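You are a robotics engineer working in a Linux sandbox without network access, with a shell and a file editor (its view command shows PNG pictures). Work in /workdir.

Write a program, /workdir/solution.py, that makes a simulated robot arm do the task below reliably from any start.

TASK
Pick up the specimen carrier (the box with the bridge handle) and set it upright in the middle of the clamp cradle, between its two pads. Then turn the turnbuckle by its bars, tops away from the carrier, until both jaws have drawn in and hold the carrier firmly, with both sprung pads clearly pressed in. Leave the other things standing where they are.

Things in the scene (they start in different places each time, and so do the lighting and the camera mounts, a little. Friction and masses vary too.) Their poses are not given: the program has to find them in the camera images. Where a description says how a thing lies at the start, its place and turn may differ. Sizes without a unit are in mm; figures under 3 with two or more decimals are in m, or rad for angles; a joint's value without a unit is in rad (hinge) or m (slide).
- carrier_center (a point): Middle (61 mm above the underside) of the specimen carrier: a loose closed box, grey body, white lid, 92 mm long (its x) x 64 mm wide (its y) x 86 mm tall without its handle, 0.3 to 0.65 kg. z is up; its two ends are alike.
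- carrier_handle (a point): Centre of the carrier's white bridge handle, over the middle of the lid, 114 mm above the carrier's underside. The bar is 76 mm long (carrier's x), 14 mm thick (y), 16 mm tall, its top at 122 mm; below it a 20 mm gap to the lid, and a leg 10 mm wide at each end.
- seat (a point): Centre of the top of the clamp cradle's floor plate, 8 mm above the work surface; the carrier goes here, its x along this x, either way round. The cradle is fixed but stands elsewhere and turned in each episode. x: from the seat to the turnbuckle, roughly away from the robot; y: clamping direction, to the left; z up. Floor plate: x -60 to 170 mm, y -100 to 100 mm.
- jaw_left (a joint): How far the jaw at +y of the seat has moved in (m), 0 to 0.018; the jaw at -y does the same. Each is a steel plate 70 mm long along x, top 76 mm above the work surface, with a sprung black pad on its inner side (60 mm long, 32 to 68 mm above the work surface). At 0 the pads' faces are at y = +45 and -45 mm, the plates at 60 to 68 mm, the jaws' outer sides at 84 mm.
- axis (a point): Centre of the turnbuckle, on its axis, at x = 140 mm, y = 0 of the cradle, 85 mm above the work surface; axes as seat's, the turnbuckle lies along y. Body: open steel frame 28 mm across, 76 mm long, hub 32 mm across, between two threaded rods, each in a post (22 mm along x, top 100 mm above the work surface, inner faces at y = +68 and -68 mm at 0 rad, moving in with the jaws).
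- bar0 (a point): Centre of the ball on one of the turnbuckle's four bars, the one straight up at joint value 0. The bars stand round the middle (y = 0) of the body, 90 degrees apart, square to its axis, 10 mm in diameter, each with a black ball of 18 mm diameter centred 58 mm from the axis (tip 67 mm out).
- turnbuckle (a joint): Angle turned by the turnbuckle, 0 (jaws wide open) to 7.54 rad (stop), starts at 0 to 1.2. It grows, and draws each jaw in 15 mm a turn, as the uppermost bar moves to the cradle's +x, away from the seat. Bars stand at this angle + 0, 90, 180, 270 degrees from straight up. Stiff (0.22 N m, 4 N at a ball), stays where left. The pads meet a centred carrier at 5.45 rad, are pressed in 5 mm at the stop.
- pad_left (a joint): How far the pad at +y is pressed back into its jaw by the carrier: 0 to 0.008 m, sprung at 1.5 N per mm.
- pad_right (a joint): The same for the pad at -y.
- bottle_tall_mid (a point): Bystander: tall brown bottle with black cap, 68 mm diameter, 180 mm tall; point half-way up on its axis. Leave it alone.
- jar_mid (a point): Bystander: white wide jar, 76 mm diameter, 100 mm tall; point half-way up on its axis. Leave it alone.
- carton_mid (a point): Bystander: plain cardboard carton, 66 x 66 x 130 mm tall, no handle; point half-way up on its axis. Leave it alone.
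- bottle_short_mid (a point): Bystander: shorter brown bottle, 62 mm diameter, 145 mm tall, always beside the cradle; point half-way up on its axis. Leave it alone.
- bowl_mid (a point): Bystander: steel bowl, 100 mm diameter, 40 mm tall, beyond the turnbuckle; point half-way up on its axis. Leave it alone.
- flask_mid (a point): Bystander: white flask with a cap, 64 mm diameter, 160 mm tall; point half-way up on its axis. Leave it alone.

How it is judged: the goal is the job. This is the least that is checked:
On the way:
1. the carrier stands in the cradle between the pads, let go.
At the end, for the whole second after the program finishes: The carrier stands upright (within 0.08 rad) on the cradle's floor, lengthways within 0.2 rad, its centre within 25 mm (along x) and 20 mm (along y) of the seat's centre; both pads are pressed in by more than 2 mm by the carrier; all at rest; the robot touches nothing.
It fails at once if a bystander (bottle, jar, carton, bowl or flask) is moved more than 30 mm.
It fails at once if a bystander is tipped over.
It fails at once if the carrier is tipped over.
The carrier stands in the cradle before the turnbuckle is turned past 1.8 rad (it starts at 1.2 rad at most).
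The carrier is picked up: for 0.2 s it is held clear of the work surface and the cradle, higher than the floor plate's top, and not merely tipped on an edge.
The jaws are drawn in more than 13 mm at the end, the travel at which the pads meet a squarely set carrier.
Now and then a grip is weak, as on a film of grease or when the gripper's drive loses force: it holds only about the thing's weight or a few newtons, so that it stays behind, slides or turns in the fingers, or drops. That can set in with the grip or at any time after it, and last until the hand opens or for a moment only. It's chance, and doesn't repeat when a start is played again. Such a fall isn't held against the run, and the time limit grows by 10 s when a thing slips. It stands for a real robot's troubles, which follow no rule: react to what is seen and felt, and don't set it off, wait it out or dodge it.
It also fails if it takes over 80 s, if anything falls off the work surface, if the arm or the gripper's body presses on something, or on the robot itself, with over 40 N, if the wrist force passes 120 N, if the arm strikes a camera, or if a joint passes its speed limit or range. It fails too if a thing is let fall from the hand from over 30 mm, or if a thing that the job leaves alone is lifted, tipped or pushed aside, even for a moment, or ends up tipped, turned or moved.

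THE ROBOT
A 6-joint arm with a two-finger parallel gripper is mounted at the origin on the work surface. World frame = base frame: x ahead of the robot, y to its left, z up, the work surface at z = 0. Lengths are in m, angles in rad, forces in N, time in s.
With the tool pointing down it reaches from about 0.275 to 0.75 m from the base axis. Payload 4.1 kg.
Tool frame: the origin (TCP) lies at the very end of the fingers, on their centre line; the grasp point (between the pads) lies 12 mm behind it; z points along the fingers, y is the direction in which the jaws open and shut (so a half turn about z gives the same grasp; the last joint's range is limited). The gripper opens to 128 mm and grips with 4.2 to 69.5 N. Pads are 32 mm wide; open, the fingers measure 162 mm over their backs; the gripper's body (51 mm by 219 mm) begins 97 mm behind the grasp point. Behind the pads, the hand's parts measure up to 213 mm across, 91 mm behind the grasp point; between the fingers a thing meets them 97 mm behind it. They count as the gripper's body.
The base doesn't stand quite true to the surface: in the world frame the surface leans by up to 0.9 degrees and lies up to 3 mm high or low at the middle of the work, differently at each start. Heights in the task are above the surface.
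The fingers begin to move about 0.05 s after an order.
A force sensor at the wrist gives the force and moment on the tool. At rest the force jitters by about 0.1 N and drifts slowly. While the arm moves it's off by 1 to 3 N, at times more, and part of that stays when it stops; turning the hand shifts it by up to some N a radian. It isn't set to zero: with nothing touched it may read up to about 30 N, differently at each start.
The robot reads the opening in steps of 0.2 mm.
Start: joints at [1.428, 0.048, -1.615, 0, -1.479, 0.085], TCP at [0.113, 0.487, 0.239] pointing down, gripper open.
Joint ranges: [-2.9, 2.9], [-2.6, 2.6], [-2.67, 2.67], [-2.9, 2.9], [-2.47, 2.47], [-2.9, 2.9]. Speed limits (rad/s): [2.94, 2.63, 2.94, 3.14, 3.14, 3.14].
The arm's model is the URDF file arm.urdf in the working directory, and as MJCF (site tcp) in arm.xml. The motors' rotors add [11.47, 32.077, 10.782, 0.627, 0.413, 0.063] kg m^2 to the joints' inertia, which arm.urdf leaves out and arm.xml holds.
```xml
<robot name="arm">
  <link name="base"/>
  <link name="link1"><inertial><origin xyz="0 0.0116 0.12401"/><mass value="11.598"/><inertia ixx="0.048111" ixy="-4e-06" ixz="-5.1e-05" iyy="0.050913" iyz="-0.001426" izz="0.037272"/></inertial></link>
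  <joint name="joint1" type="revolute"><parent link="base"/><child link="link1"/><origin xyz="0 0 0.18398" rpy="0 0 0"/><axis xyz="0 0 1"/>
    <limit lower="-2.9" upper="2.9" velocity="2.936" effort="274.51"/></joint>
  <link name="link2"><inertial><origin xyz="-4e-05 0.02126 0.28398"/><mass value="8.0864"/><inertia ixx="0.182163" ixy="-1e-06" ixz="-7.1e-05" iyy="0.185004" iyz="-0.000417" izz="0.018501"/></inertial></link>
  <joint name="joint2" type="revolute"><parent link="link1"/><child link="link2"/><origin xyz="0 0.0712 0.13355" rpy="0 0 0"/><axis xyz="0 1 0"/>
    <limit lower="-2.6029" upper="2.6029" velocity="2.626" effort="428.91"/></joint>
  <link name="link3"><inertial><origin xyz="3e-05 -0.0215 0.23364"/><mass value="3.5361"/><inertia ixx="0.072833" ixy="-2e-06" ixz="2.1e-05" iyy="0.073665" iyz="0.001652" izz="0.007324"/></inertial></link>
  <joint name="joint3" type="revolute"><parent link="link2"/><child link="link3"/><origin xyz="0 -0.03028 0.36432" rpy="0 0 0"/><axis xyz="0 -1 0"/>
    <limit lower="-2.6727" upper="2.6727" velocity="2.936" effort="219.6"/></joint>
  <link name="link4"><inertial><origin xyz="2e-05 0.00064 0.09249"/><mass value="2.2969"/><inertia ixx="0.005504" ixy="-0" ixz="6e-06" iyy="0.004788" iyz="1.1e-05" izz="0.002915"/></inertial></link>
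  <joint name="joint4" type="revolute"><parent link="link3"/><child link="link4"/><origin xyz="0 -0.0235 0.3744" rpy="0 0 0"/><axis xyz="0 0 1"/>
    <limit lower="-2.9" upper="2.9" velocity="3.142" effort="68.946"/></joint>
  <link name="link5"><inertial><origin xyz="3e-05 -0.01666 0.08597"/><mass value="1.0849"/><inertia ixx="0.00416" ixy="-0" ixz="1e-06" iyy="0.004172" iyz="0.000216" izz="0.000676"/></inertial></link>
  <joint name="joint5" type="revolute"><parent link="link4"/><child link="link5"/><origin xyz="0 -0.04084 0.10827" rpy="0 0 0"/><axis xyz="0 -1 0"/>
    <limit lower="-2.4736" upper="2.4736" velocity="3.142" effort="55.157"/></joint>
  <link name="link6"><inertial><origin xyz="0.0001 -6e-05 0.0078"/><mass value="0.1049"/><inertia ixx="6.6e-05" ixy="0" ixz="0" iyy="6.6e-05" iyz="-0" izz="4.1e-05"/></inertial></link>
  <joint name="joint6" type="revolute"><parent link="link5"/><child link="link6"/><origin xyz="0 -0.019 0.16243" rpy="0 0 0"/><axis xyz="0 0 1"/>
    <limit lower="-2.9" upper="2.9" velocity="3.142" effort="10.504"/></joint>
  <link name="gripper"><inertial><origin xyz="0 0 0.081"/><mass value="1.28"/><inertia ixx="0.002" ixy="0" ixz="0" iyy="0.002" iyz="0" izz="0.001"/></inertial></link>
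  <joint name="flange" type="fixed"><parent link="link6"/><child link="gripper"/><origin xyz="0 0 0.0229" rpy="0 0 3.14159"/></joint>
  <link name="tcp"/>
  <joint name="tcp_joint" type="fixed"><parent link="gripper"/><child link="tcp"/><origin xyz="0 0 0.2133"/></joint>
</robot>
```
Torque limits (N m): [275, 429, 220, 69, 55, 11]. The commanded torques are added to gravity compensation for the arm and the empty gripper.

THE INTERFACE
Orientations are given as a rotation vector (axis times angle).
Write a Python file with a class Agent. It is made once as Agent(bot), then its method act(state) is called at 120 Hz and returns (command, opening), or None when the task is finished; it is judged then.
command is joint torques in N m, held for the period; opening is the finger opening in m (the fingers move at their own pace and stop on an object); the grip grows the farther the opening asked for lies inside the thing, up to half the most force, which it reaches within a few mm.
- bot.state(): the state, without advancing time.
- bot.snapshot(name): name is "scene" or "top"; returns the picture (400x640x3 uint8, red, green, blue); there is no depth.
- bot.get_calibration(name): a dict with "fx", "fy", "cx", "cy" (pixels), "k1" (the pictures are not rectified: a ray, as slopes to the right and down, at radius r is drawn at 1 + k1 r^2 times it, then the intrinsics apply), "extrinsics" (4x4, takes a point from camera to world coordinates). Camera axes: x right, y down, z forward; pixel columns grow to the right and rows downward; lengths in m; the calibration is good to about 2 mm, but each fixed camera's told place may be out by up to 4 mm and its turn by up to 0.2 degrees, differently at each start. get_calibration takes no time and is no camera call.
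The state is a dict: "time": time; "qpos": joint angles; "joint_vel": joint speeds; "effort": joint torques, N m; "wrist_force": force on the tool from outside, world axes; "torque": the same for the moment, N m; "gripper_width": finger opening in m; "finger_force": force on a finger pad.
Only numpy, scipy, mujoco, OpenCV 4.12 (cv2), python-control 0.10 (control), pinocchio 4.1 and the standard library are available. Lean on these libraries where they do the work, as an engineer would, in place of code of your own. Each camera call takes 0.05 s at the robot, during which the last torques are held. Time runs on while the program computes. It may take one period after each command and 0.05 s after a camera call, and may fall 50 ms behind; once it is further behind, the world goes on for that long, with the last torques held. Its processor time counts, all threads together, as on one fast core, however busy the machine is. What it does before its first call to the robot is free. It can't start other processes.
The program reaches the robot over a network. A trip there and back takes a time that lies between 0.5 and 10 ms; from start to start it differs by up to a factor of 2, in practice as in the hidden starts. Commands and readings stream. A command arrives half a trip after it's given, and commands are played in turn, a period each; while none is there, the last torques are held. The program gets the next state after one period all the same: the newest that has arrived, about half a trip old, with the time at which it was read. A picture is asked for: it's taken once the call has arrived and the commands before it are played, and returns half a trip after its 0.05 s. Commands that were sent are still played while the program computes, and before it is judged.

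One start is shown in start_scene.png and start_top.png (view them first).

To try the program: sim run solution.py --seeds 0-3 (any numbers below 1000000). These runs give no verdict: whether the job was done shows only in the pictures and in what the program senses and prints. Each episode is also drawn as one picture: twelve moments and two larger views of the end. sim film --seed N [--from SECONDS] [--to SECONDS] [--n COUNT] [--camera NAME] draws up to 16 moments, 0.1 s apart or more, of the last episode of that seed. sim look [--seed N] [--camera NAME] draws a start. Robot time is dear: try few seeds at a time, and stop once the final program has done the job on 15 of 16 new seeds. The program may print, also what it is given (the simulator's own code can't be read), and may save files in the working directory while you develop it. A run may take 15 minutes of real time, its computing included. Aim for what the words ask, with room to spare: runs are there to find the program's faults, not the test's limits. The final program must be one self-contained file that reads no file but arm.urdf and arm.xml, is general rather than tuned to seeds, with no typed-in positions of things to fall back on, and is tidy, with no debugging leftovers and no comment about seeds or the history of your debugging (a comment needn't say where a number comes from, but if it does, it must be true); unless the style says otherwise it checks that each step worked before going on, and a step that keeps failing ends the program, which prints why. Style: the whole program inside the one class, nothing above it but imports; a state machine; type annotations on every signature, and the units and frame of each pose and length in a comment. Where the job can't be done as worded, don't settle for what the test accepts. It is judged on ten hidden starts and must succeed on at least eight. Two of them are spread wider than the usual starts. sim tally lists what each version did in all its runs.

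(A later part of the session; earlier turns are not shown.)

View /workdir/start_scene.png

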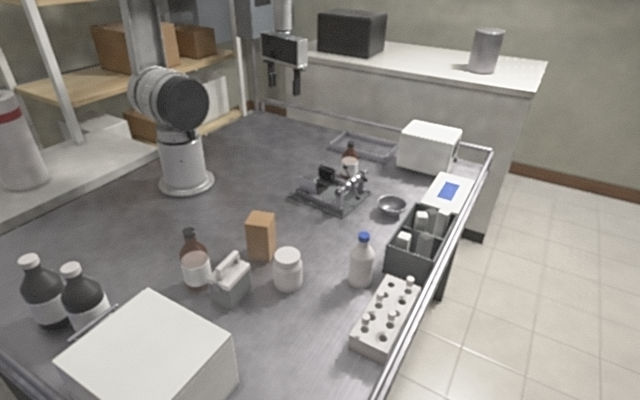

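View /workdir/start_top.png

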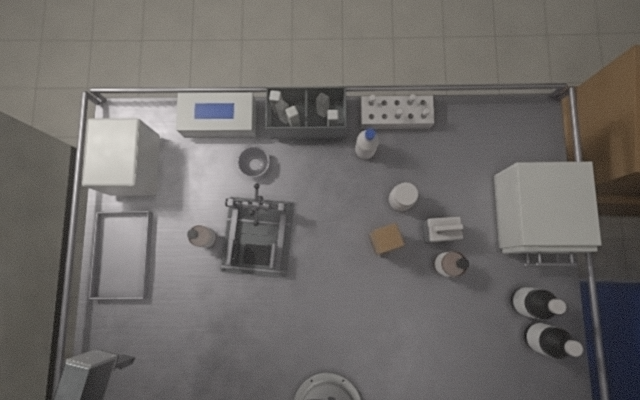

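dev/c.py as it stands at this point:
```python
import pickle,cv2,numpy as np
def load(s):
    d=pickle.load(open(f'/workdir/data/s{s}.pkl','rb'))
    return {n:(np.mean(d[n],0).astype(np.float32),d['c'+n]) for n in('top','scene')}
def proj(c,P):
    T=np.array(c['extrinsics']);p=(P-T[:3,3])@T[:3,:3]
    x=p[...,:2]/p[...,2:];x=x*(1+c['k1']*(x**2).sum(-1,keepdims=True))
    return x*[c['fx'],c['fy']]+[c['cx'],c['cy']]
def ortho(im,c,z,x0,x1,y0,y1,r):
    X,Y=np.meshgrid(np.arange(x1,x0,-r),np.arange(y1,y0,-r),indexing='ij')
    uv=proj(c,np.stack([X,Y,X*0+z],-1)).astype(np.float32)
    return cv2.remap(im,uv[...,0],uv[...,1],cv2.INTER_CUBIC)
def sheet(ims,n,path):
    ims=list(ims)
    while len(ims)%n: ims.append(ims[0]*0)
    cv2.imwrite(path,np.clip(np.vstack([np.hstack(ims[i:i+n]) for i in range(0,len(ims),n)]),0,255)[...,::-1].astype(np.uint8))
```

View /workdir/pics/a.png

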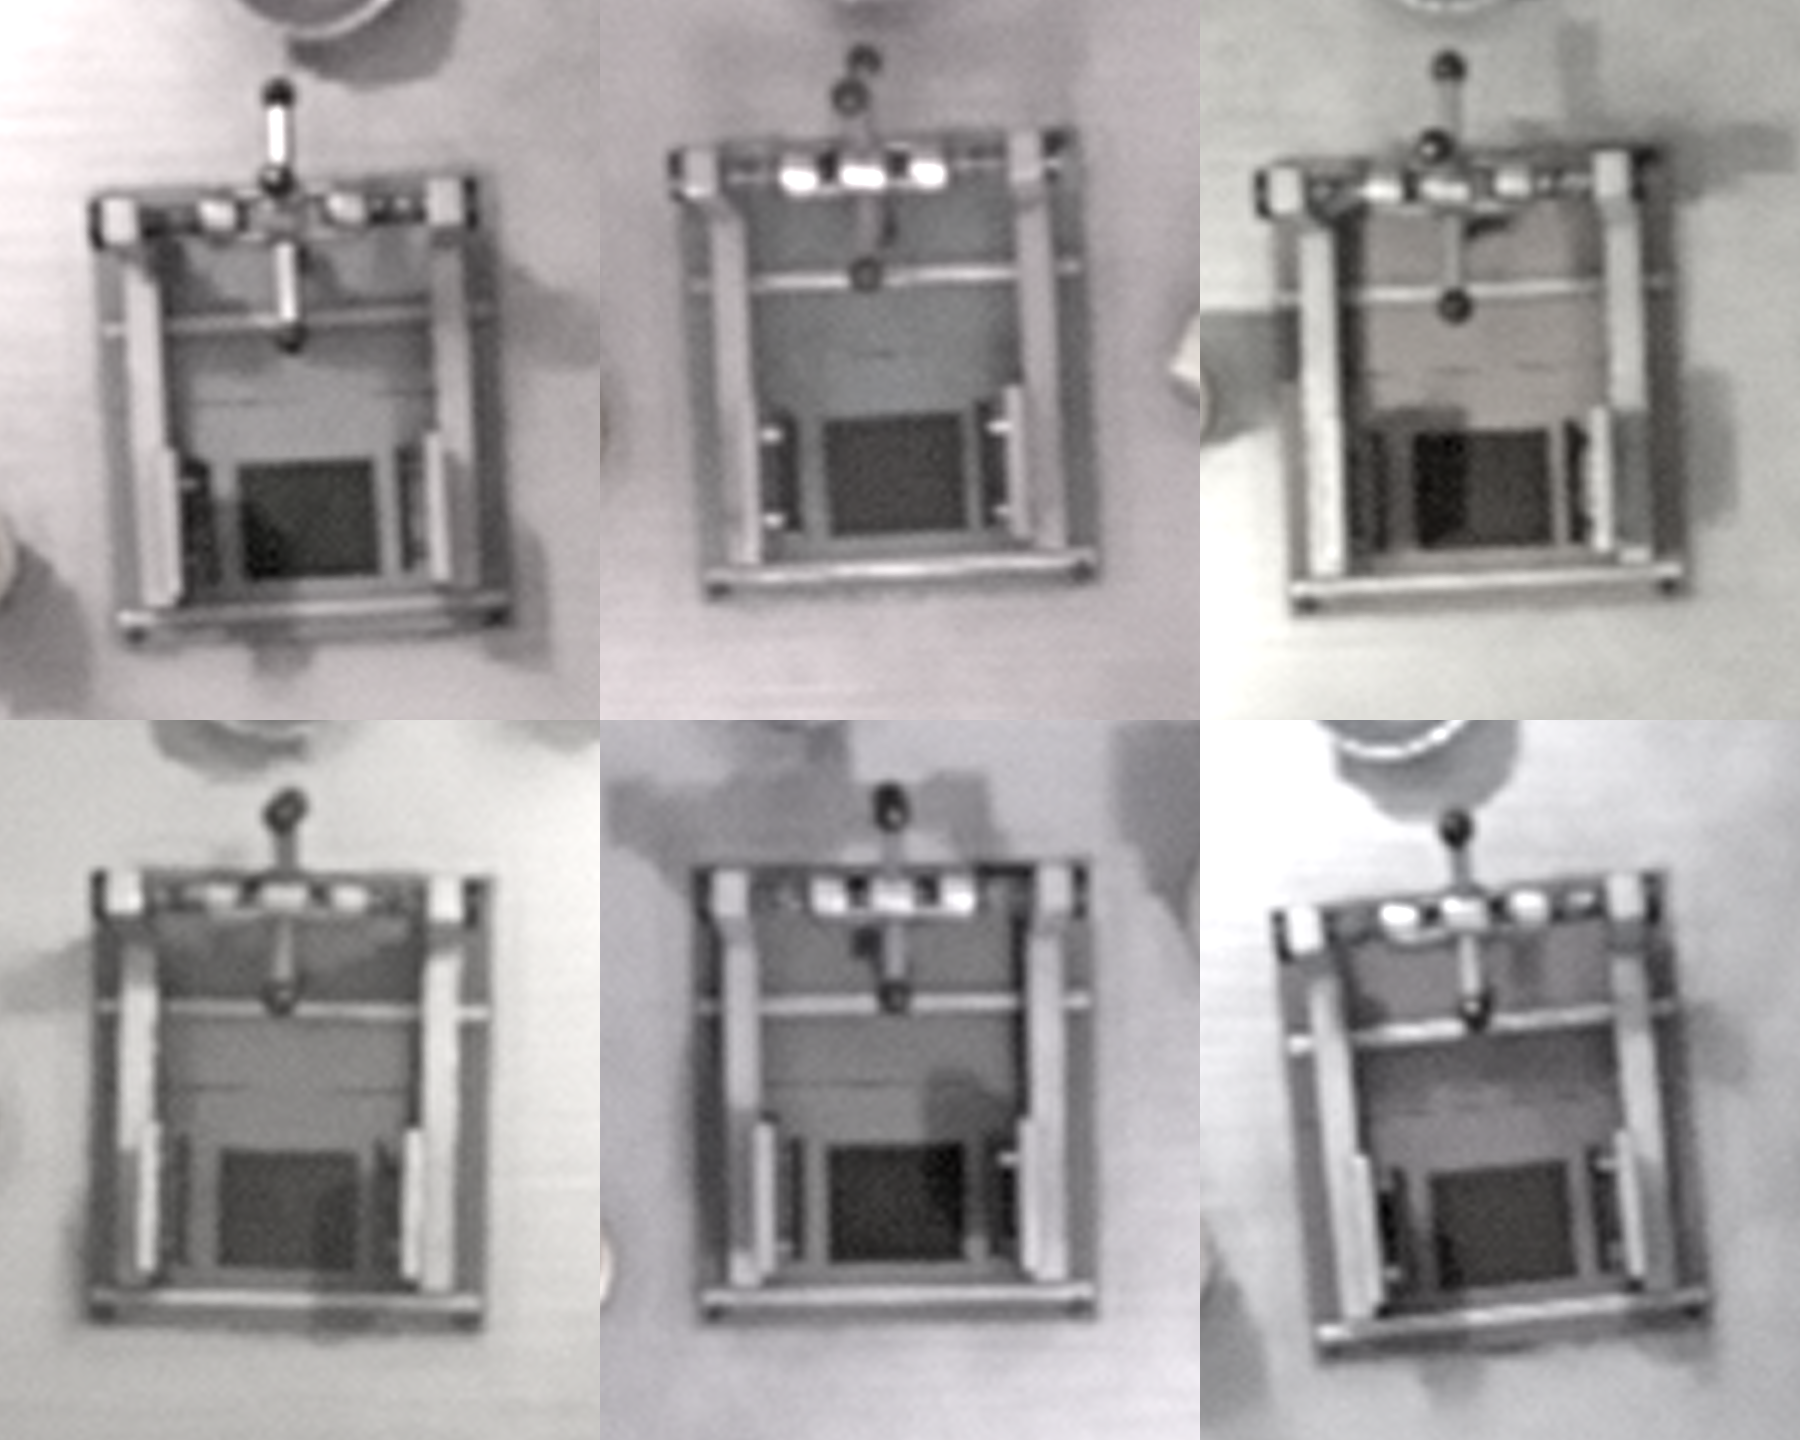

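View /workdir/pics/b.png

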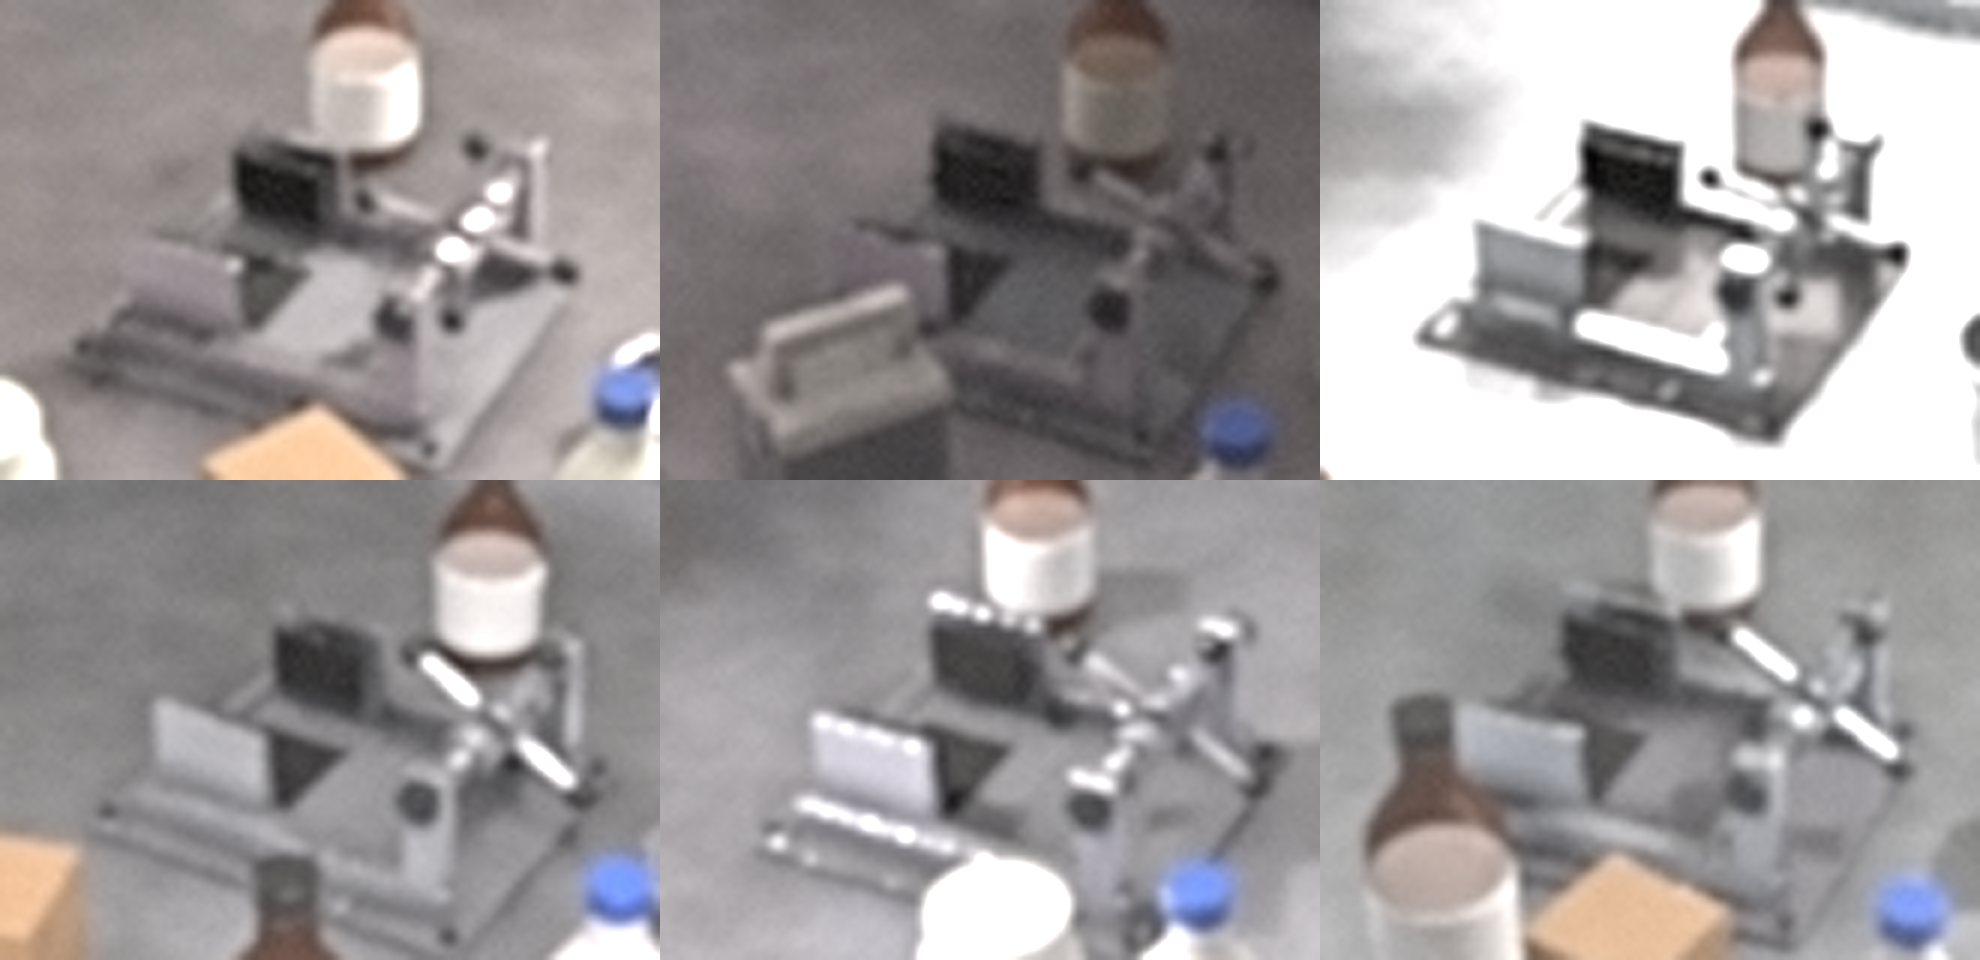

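```bash
cd /workdir/dev; cat > p1.py <<'E'
from c import *
import time,pickle
from scipy.optimize import minimize
from scipy.ndimage import map_coordinates
def rect(x0,x1,y0,y1,z,pol,sides='xXyY',step=8):
    o=[]
    for s in sides:
        if s in'xX':
            n=max(1,round((y1-y0)/step))
            for y in y0+(np.arange(n)+.5)*(y1-y0)/n:o.append([x0 if s=='x' else x1,y,z,0 if s=='x' else np.pi,pol])
        else:
            n=max(1,round((x1-x0)/step))
            for x in x0+(np.arange(n)+.5)*(x1-x0)/n:o.append([x,y0 if s=='y' else y1,z,np.pi/2 if s=='y' else -np.pi/2,pol])
    return np.array(o)*[1e-3,1e-3,1e-3,1,1]
CR=np.vstack([rect(-60,170,-100,100,8,-1,step=16),rect(-30,30,-35,35,8,-1)])
CA=np.vstack([rect(-46,46,-32,32,86,1),rect(-38,38,-7,7,122,1)])
R=.003;B=(.22,.80,-.52,.45)
def search(im,c,M,yaws):
    g=np.log(im.mean(2)+5);G={}
    for z in set(M[:,2]):
        o=cv2.GaussianBlur(ortho(g,c,z,B[0]-.21,B[1]+.21,B[2]-.21,B[3]+.21,R),(0,0),.8)
        gx,gy=np.gradient(-o);m=np.sqrt(gx**2+gy**2+.03**2);G[z]=(gx/m,gy/m)
    H,W=o.shape;best=(-9,)
    for a in yaws:
        S=np.zeros((H-140,W-140),np.float32);C={}
        for x,y,z,n,p in M:
            if (z,n,p) not in C:
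                v=G[z][0]*np.float32(np.cos(n+a))+G[z][1]*np.float32(np.sin(n+a));C[z,n,p]=v*abs(v)*np.float32(p)
            i=70-round((x*np.cos(a)-y*np.sin(a))/R);j=70-round((x*np.sin(a)+y*np.cos(a))/R)
            S+=C[z,n,p][i:i+H-140,j:j+W-140]
        i,j=np.unravel_index(S.argmax(),S.shape)
        best=max(best,(S.max()/len(M),B[1]-i*R,B[3]-j*R,a))
    def f(p):
        a=p[2]*10;Rm=np.array([[np.cos(a),-np.sin(a),0],[np.sin(a),np.cos(a),0],[0,0,1]])
        P=M[:,:3]@Rm.T+[p[0],p[1],0];N=np.c_[np.cos(M[:,3]+a),np.sin(M[:,3]+a),0*M[:,3]]*.002
        s=lambda P:map_coordinates(g,proj(c,P).T[::-1],order=1)
        return -np.mean(np.tanh((s(P+N)-s(P-N))*M[:,4]/.3))
    p=np.array(best[1:])*[1,1,.1]
    r=minimize(f,p,method='Nelder-Mead',options=dict(initial_simplex=np.vstack([p,p+.002*np.eye(3)]),xatol=5e-5))
    return best[0],r.x*[1,1,10]
def crop(im,c,p,z,x0,x1,y0,y1,r):
    X,Y=np.meshgrid(np.arange(x1,x0,-r),np.arange(y1,y0,-r),indexing='ij');a=p[2]
    uv=proj(c,np.stack([p[0]+X*np.cos(a)-Y*np.sin(a),p[1]+X*np.sin(a)+Y*np.cos(a),X*0+z],-1)).astype(np.float32)
    return cv2.remap(im,uv[...,0],uv[...,1],cv2.INTER_CUBIC)
if __name__=='__main__':
    A={z:[] for z in(.008,.03,.076,.1)};K=[];out={}
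    for s in range(24):
        im,c=load(s)['top'];t=time.time()
        a=search(im,c,CR,np.arange(-.8,.8,.04));b=search(im,c,CA,np.arange(0,np.pi,.1));print(s,a,b,time.time()-t)
        for z in A:A[z].append(crop(im,c,a[1],z,-.1,.22,-.125,.125,.0005))
        K.append(1.2*crop(im,c,b[1],.086,-.075,.075,-.075,.075,.0005));out[s]=(a[1],b[1])
    pickle.dump(out,open('p1.pkl','wb'))
    sheet([1.8*np.mean(v,0) for v in A.values()],4,'../pics/a.png');sheet(K,6,'../pics/b.png')
    sheet([1.3*cv2.resize(load(s)['scene'][0][10:130,230:330],None,fx=5,fy=5,interpolation=cv2.INTER_CUBIC) for s in range(8)],4,'../pics/c.png')
E
python p1.py
```

View /workdir/pics/a.png

View /workdir/pics/b.png

View /workdir/pics/c.png

```text
0 (np.float32(0.77166426), array([0.46779943, 0.20759639, 0.1900581 ])) (np.float32(0.7944769), array([ 0.58087362, -0.17003186,  2.02995431])) 0.3341488838195801
1 (np.float32(0.8301703), array([0.42544699, 0.10211691, 0.31512792])) (np.float32(0.8463254), array([ 0.54804217, -0.33926471,  1.83149146])) 0.3059267997741699
2 (np.float32(0.80895394), array([ 0.47060902,  0.11894623, -0.26730491])) (np.float32(0.8442953), array([ 0.57004841, -0.1881244 ,  1.81323466])) 0.31694650650024414
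3 (np.float32(0.846855), array([0.42976892, 0.05590673, 0.05679823])) (np.float32(0.7886965), array([ 0.53965986, -0.32031665,  1.64680451])) 0.335538387298584
4 (np.float32(0.76301414), array([ 0.49009741, -0.00832539, -0.31719647])) (np.float32(0.8344391), array([ 0.62590846, -0.25983684,  1.92180412])) 0.43977999687194824
5 (np.float32(0.80929714), array([0.41460487, 0.10498022, 0.2132242 ])) (np.float32(0.8859402), array([ 0.51774649, -0.29217088,  1.12708554])) 0.4495723247528076
6 (np.float32(0.8286718), array([0.47300002, 0.10276926, 0.06864607])) (np.float32(0.77301145), array([ 0.52270178, -0.08748643,  1.01926783])) 0.38738059997558594
7 (np.float32(0.79723144), array([ 0.42727263,  0.08202796, -0.1611563 ])) (np.float32(0.75890154), array([ 0.7078411 , -0.11294907,  1.00723609])) 0.364987850189209
8 (np.float32(0.7358834), array([0.42514547, 0.15556685, 0.21198324])) (np.float32(0.79669887), array([ 0.66620163, -0.0993742 ,  0.30816917])) 0.35174560546875
9 (np.float32(0.84193), array([0.41571293, 0.14380838, 0.0745983 ])) (np.float32(0.8324396), array([ 0.59572663, -0.1840477 ,  2.41811235])) 0.40411949157714844
10 (np.float32(0.7693594), array([ 0.43053536, -0.01397298,  0.24460854])) (np.float32(0.8369697), array([ 0.46659528, -0.22586179,  3.08242349])) 0.2967863082885742
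11 (np.float32(0.8335787), array([ 0.44561508,  0.19598805, -0.33661527])) (np.float32(0.79188836), array([ 0.50073602, -0.28298399,  2.71457381])) 0.36844348907470703
12 (np.float32(0.8833404), array([ 0.45371322,  0.20985307, -0.22896644])) (np.float32(0.4970702), array([0.51156051, 0.18813844, 1.345807  ])) 0.4214916229248047
13 (np.float32(0.90078026), array([0.42293793, 0.10507095, 0.120078  ])) (np.float32(0.8619506), array([ 0.55351931, -0.12938742,  0.87534922])) 0.34413766860961914
14 (np.float32(0.7831553), array([ 0.45536765,  0.12315287, -0.1932565 ])) (np.float32(0.79405916), array([ 0.44172411, -0.1821819 ,  2.5819263 ])) 0.2668914794921875
15 (np.float32(0.8898741), array([ 0.45476982,  0.07665101, -0.02040899])) (np.float32(0.44190428), array([0.5125265 , 0.06759276, 1.56897584])) 0.3641500473022461
16 (np.float32(0.7556512), array([0.46496774, 0.00602027, 0.34369282])) (np.float32(0.528664), array([ 0.54914453, -0.31739534,  0.826765  ])) 0.4140350818634033
17 (np.float32(0.8468928), array([0.41358528, 0.0890641 , 0.11688726])) (np.float32(0.8594535), array([ 0.44616139, -0.35507313,  2.89760199])) 0.37923312187194824
18 (np.float32(0.65153754), array([ 0.41277891,  0.23290614, -0.30374893])) (np.float32(0.8346787), array([ 0.56912352, -0.30985241,  1.26961524])) 0.3543720245361328
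19 (np.float32(0.8201154), array([ 0.46159001,  0.16367008, -0.31428377])) (np.float32(0.73975027), array([ 0.53961989, -0.11833067,  2.92153301])) 0.33911609649658203
20 (np.float32(0.92137057), array([0.4585188 , 0.01234174, 0.01263344])) (np.float32(0.7742754), array([ 0.48474246, -0.39027204,  1.0407622 ])) 0.3868234157562256
21 (np.float32(0.8330943), array([ 0.41035308,  0.20104804, -0.34757334])) (np.float32(0.8417017), array([ 0.53808122, -0.14086545,  0.00585066])) 0.45728588104248047
22 (np.float32(0.8904536), array([0.44711927, 0.02883394, 0.10520522])) (np.float32(0.7961289), array([ 0.5078331 , -0.32013154,  2.4689551 ])) 0.3953683376312256
23 (np.float32(0.8649628), array([ 4.31936713e-01,  5.83213822e-05, -3.41628124e-01])) (np.float32(0.66477454), array([ 0.54401647, -0.35756277,  2.50009331])) 0.4674828052520752
```

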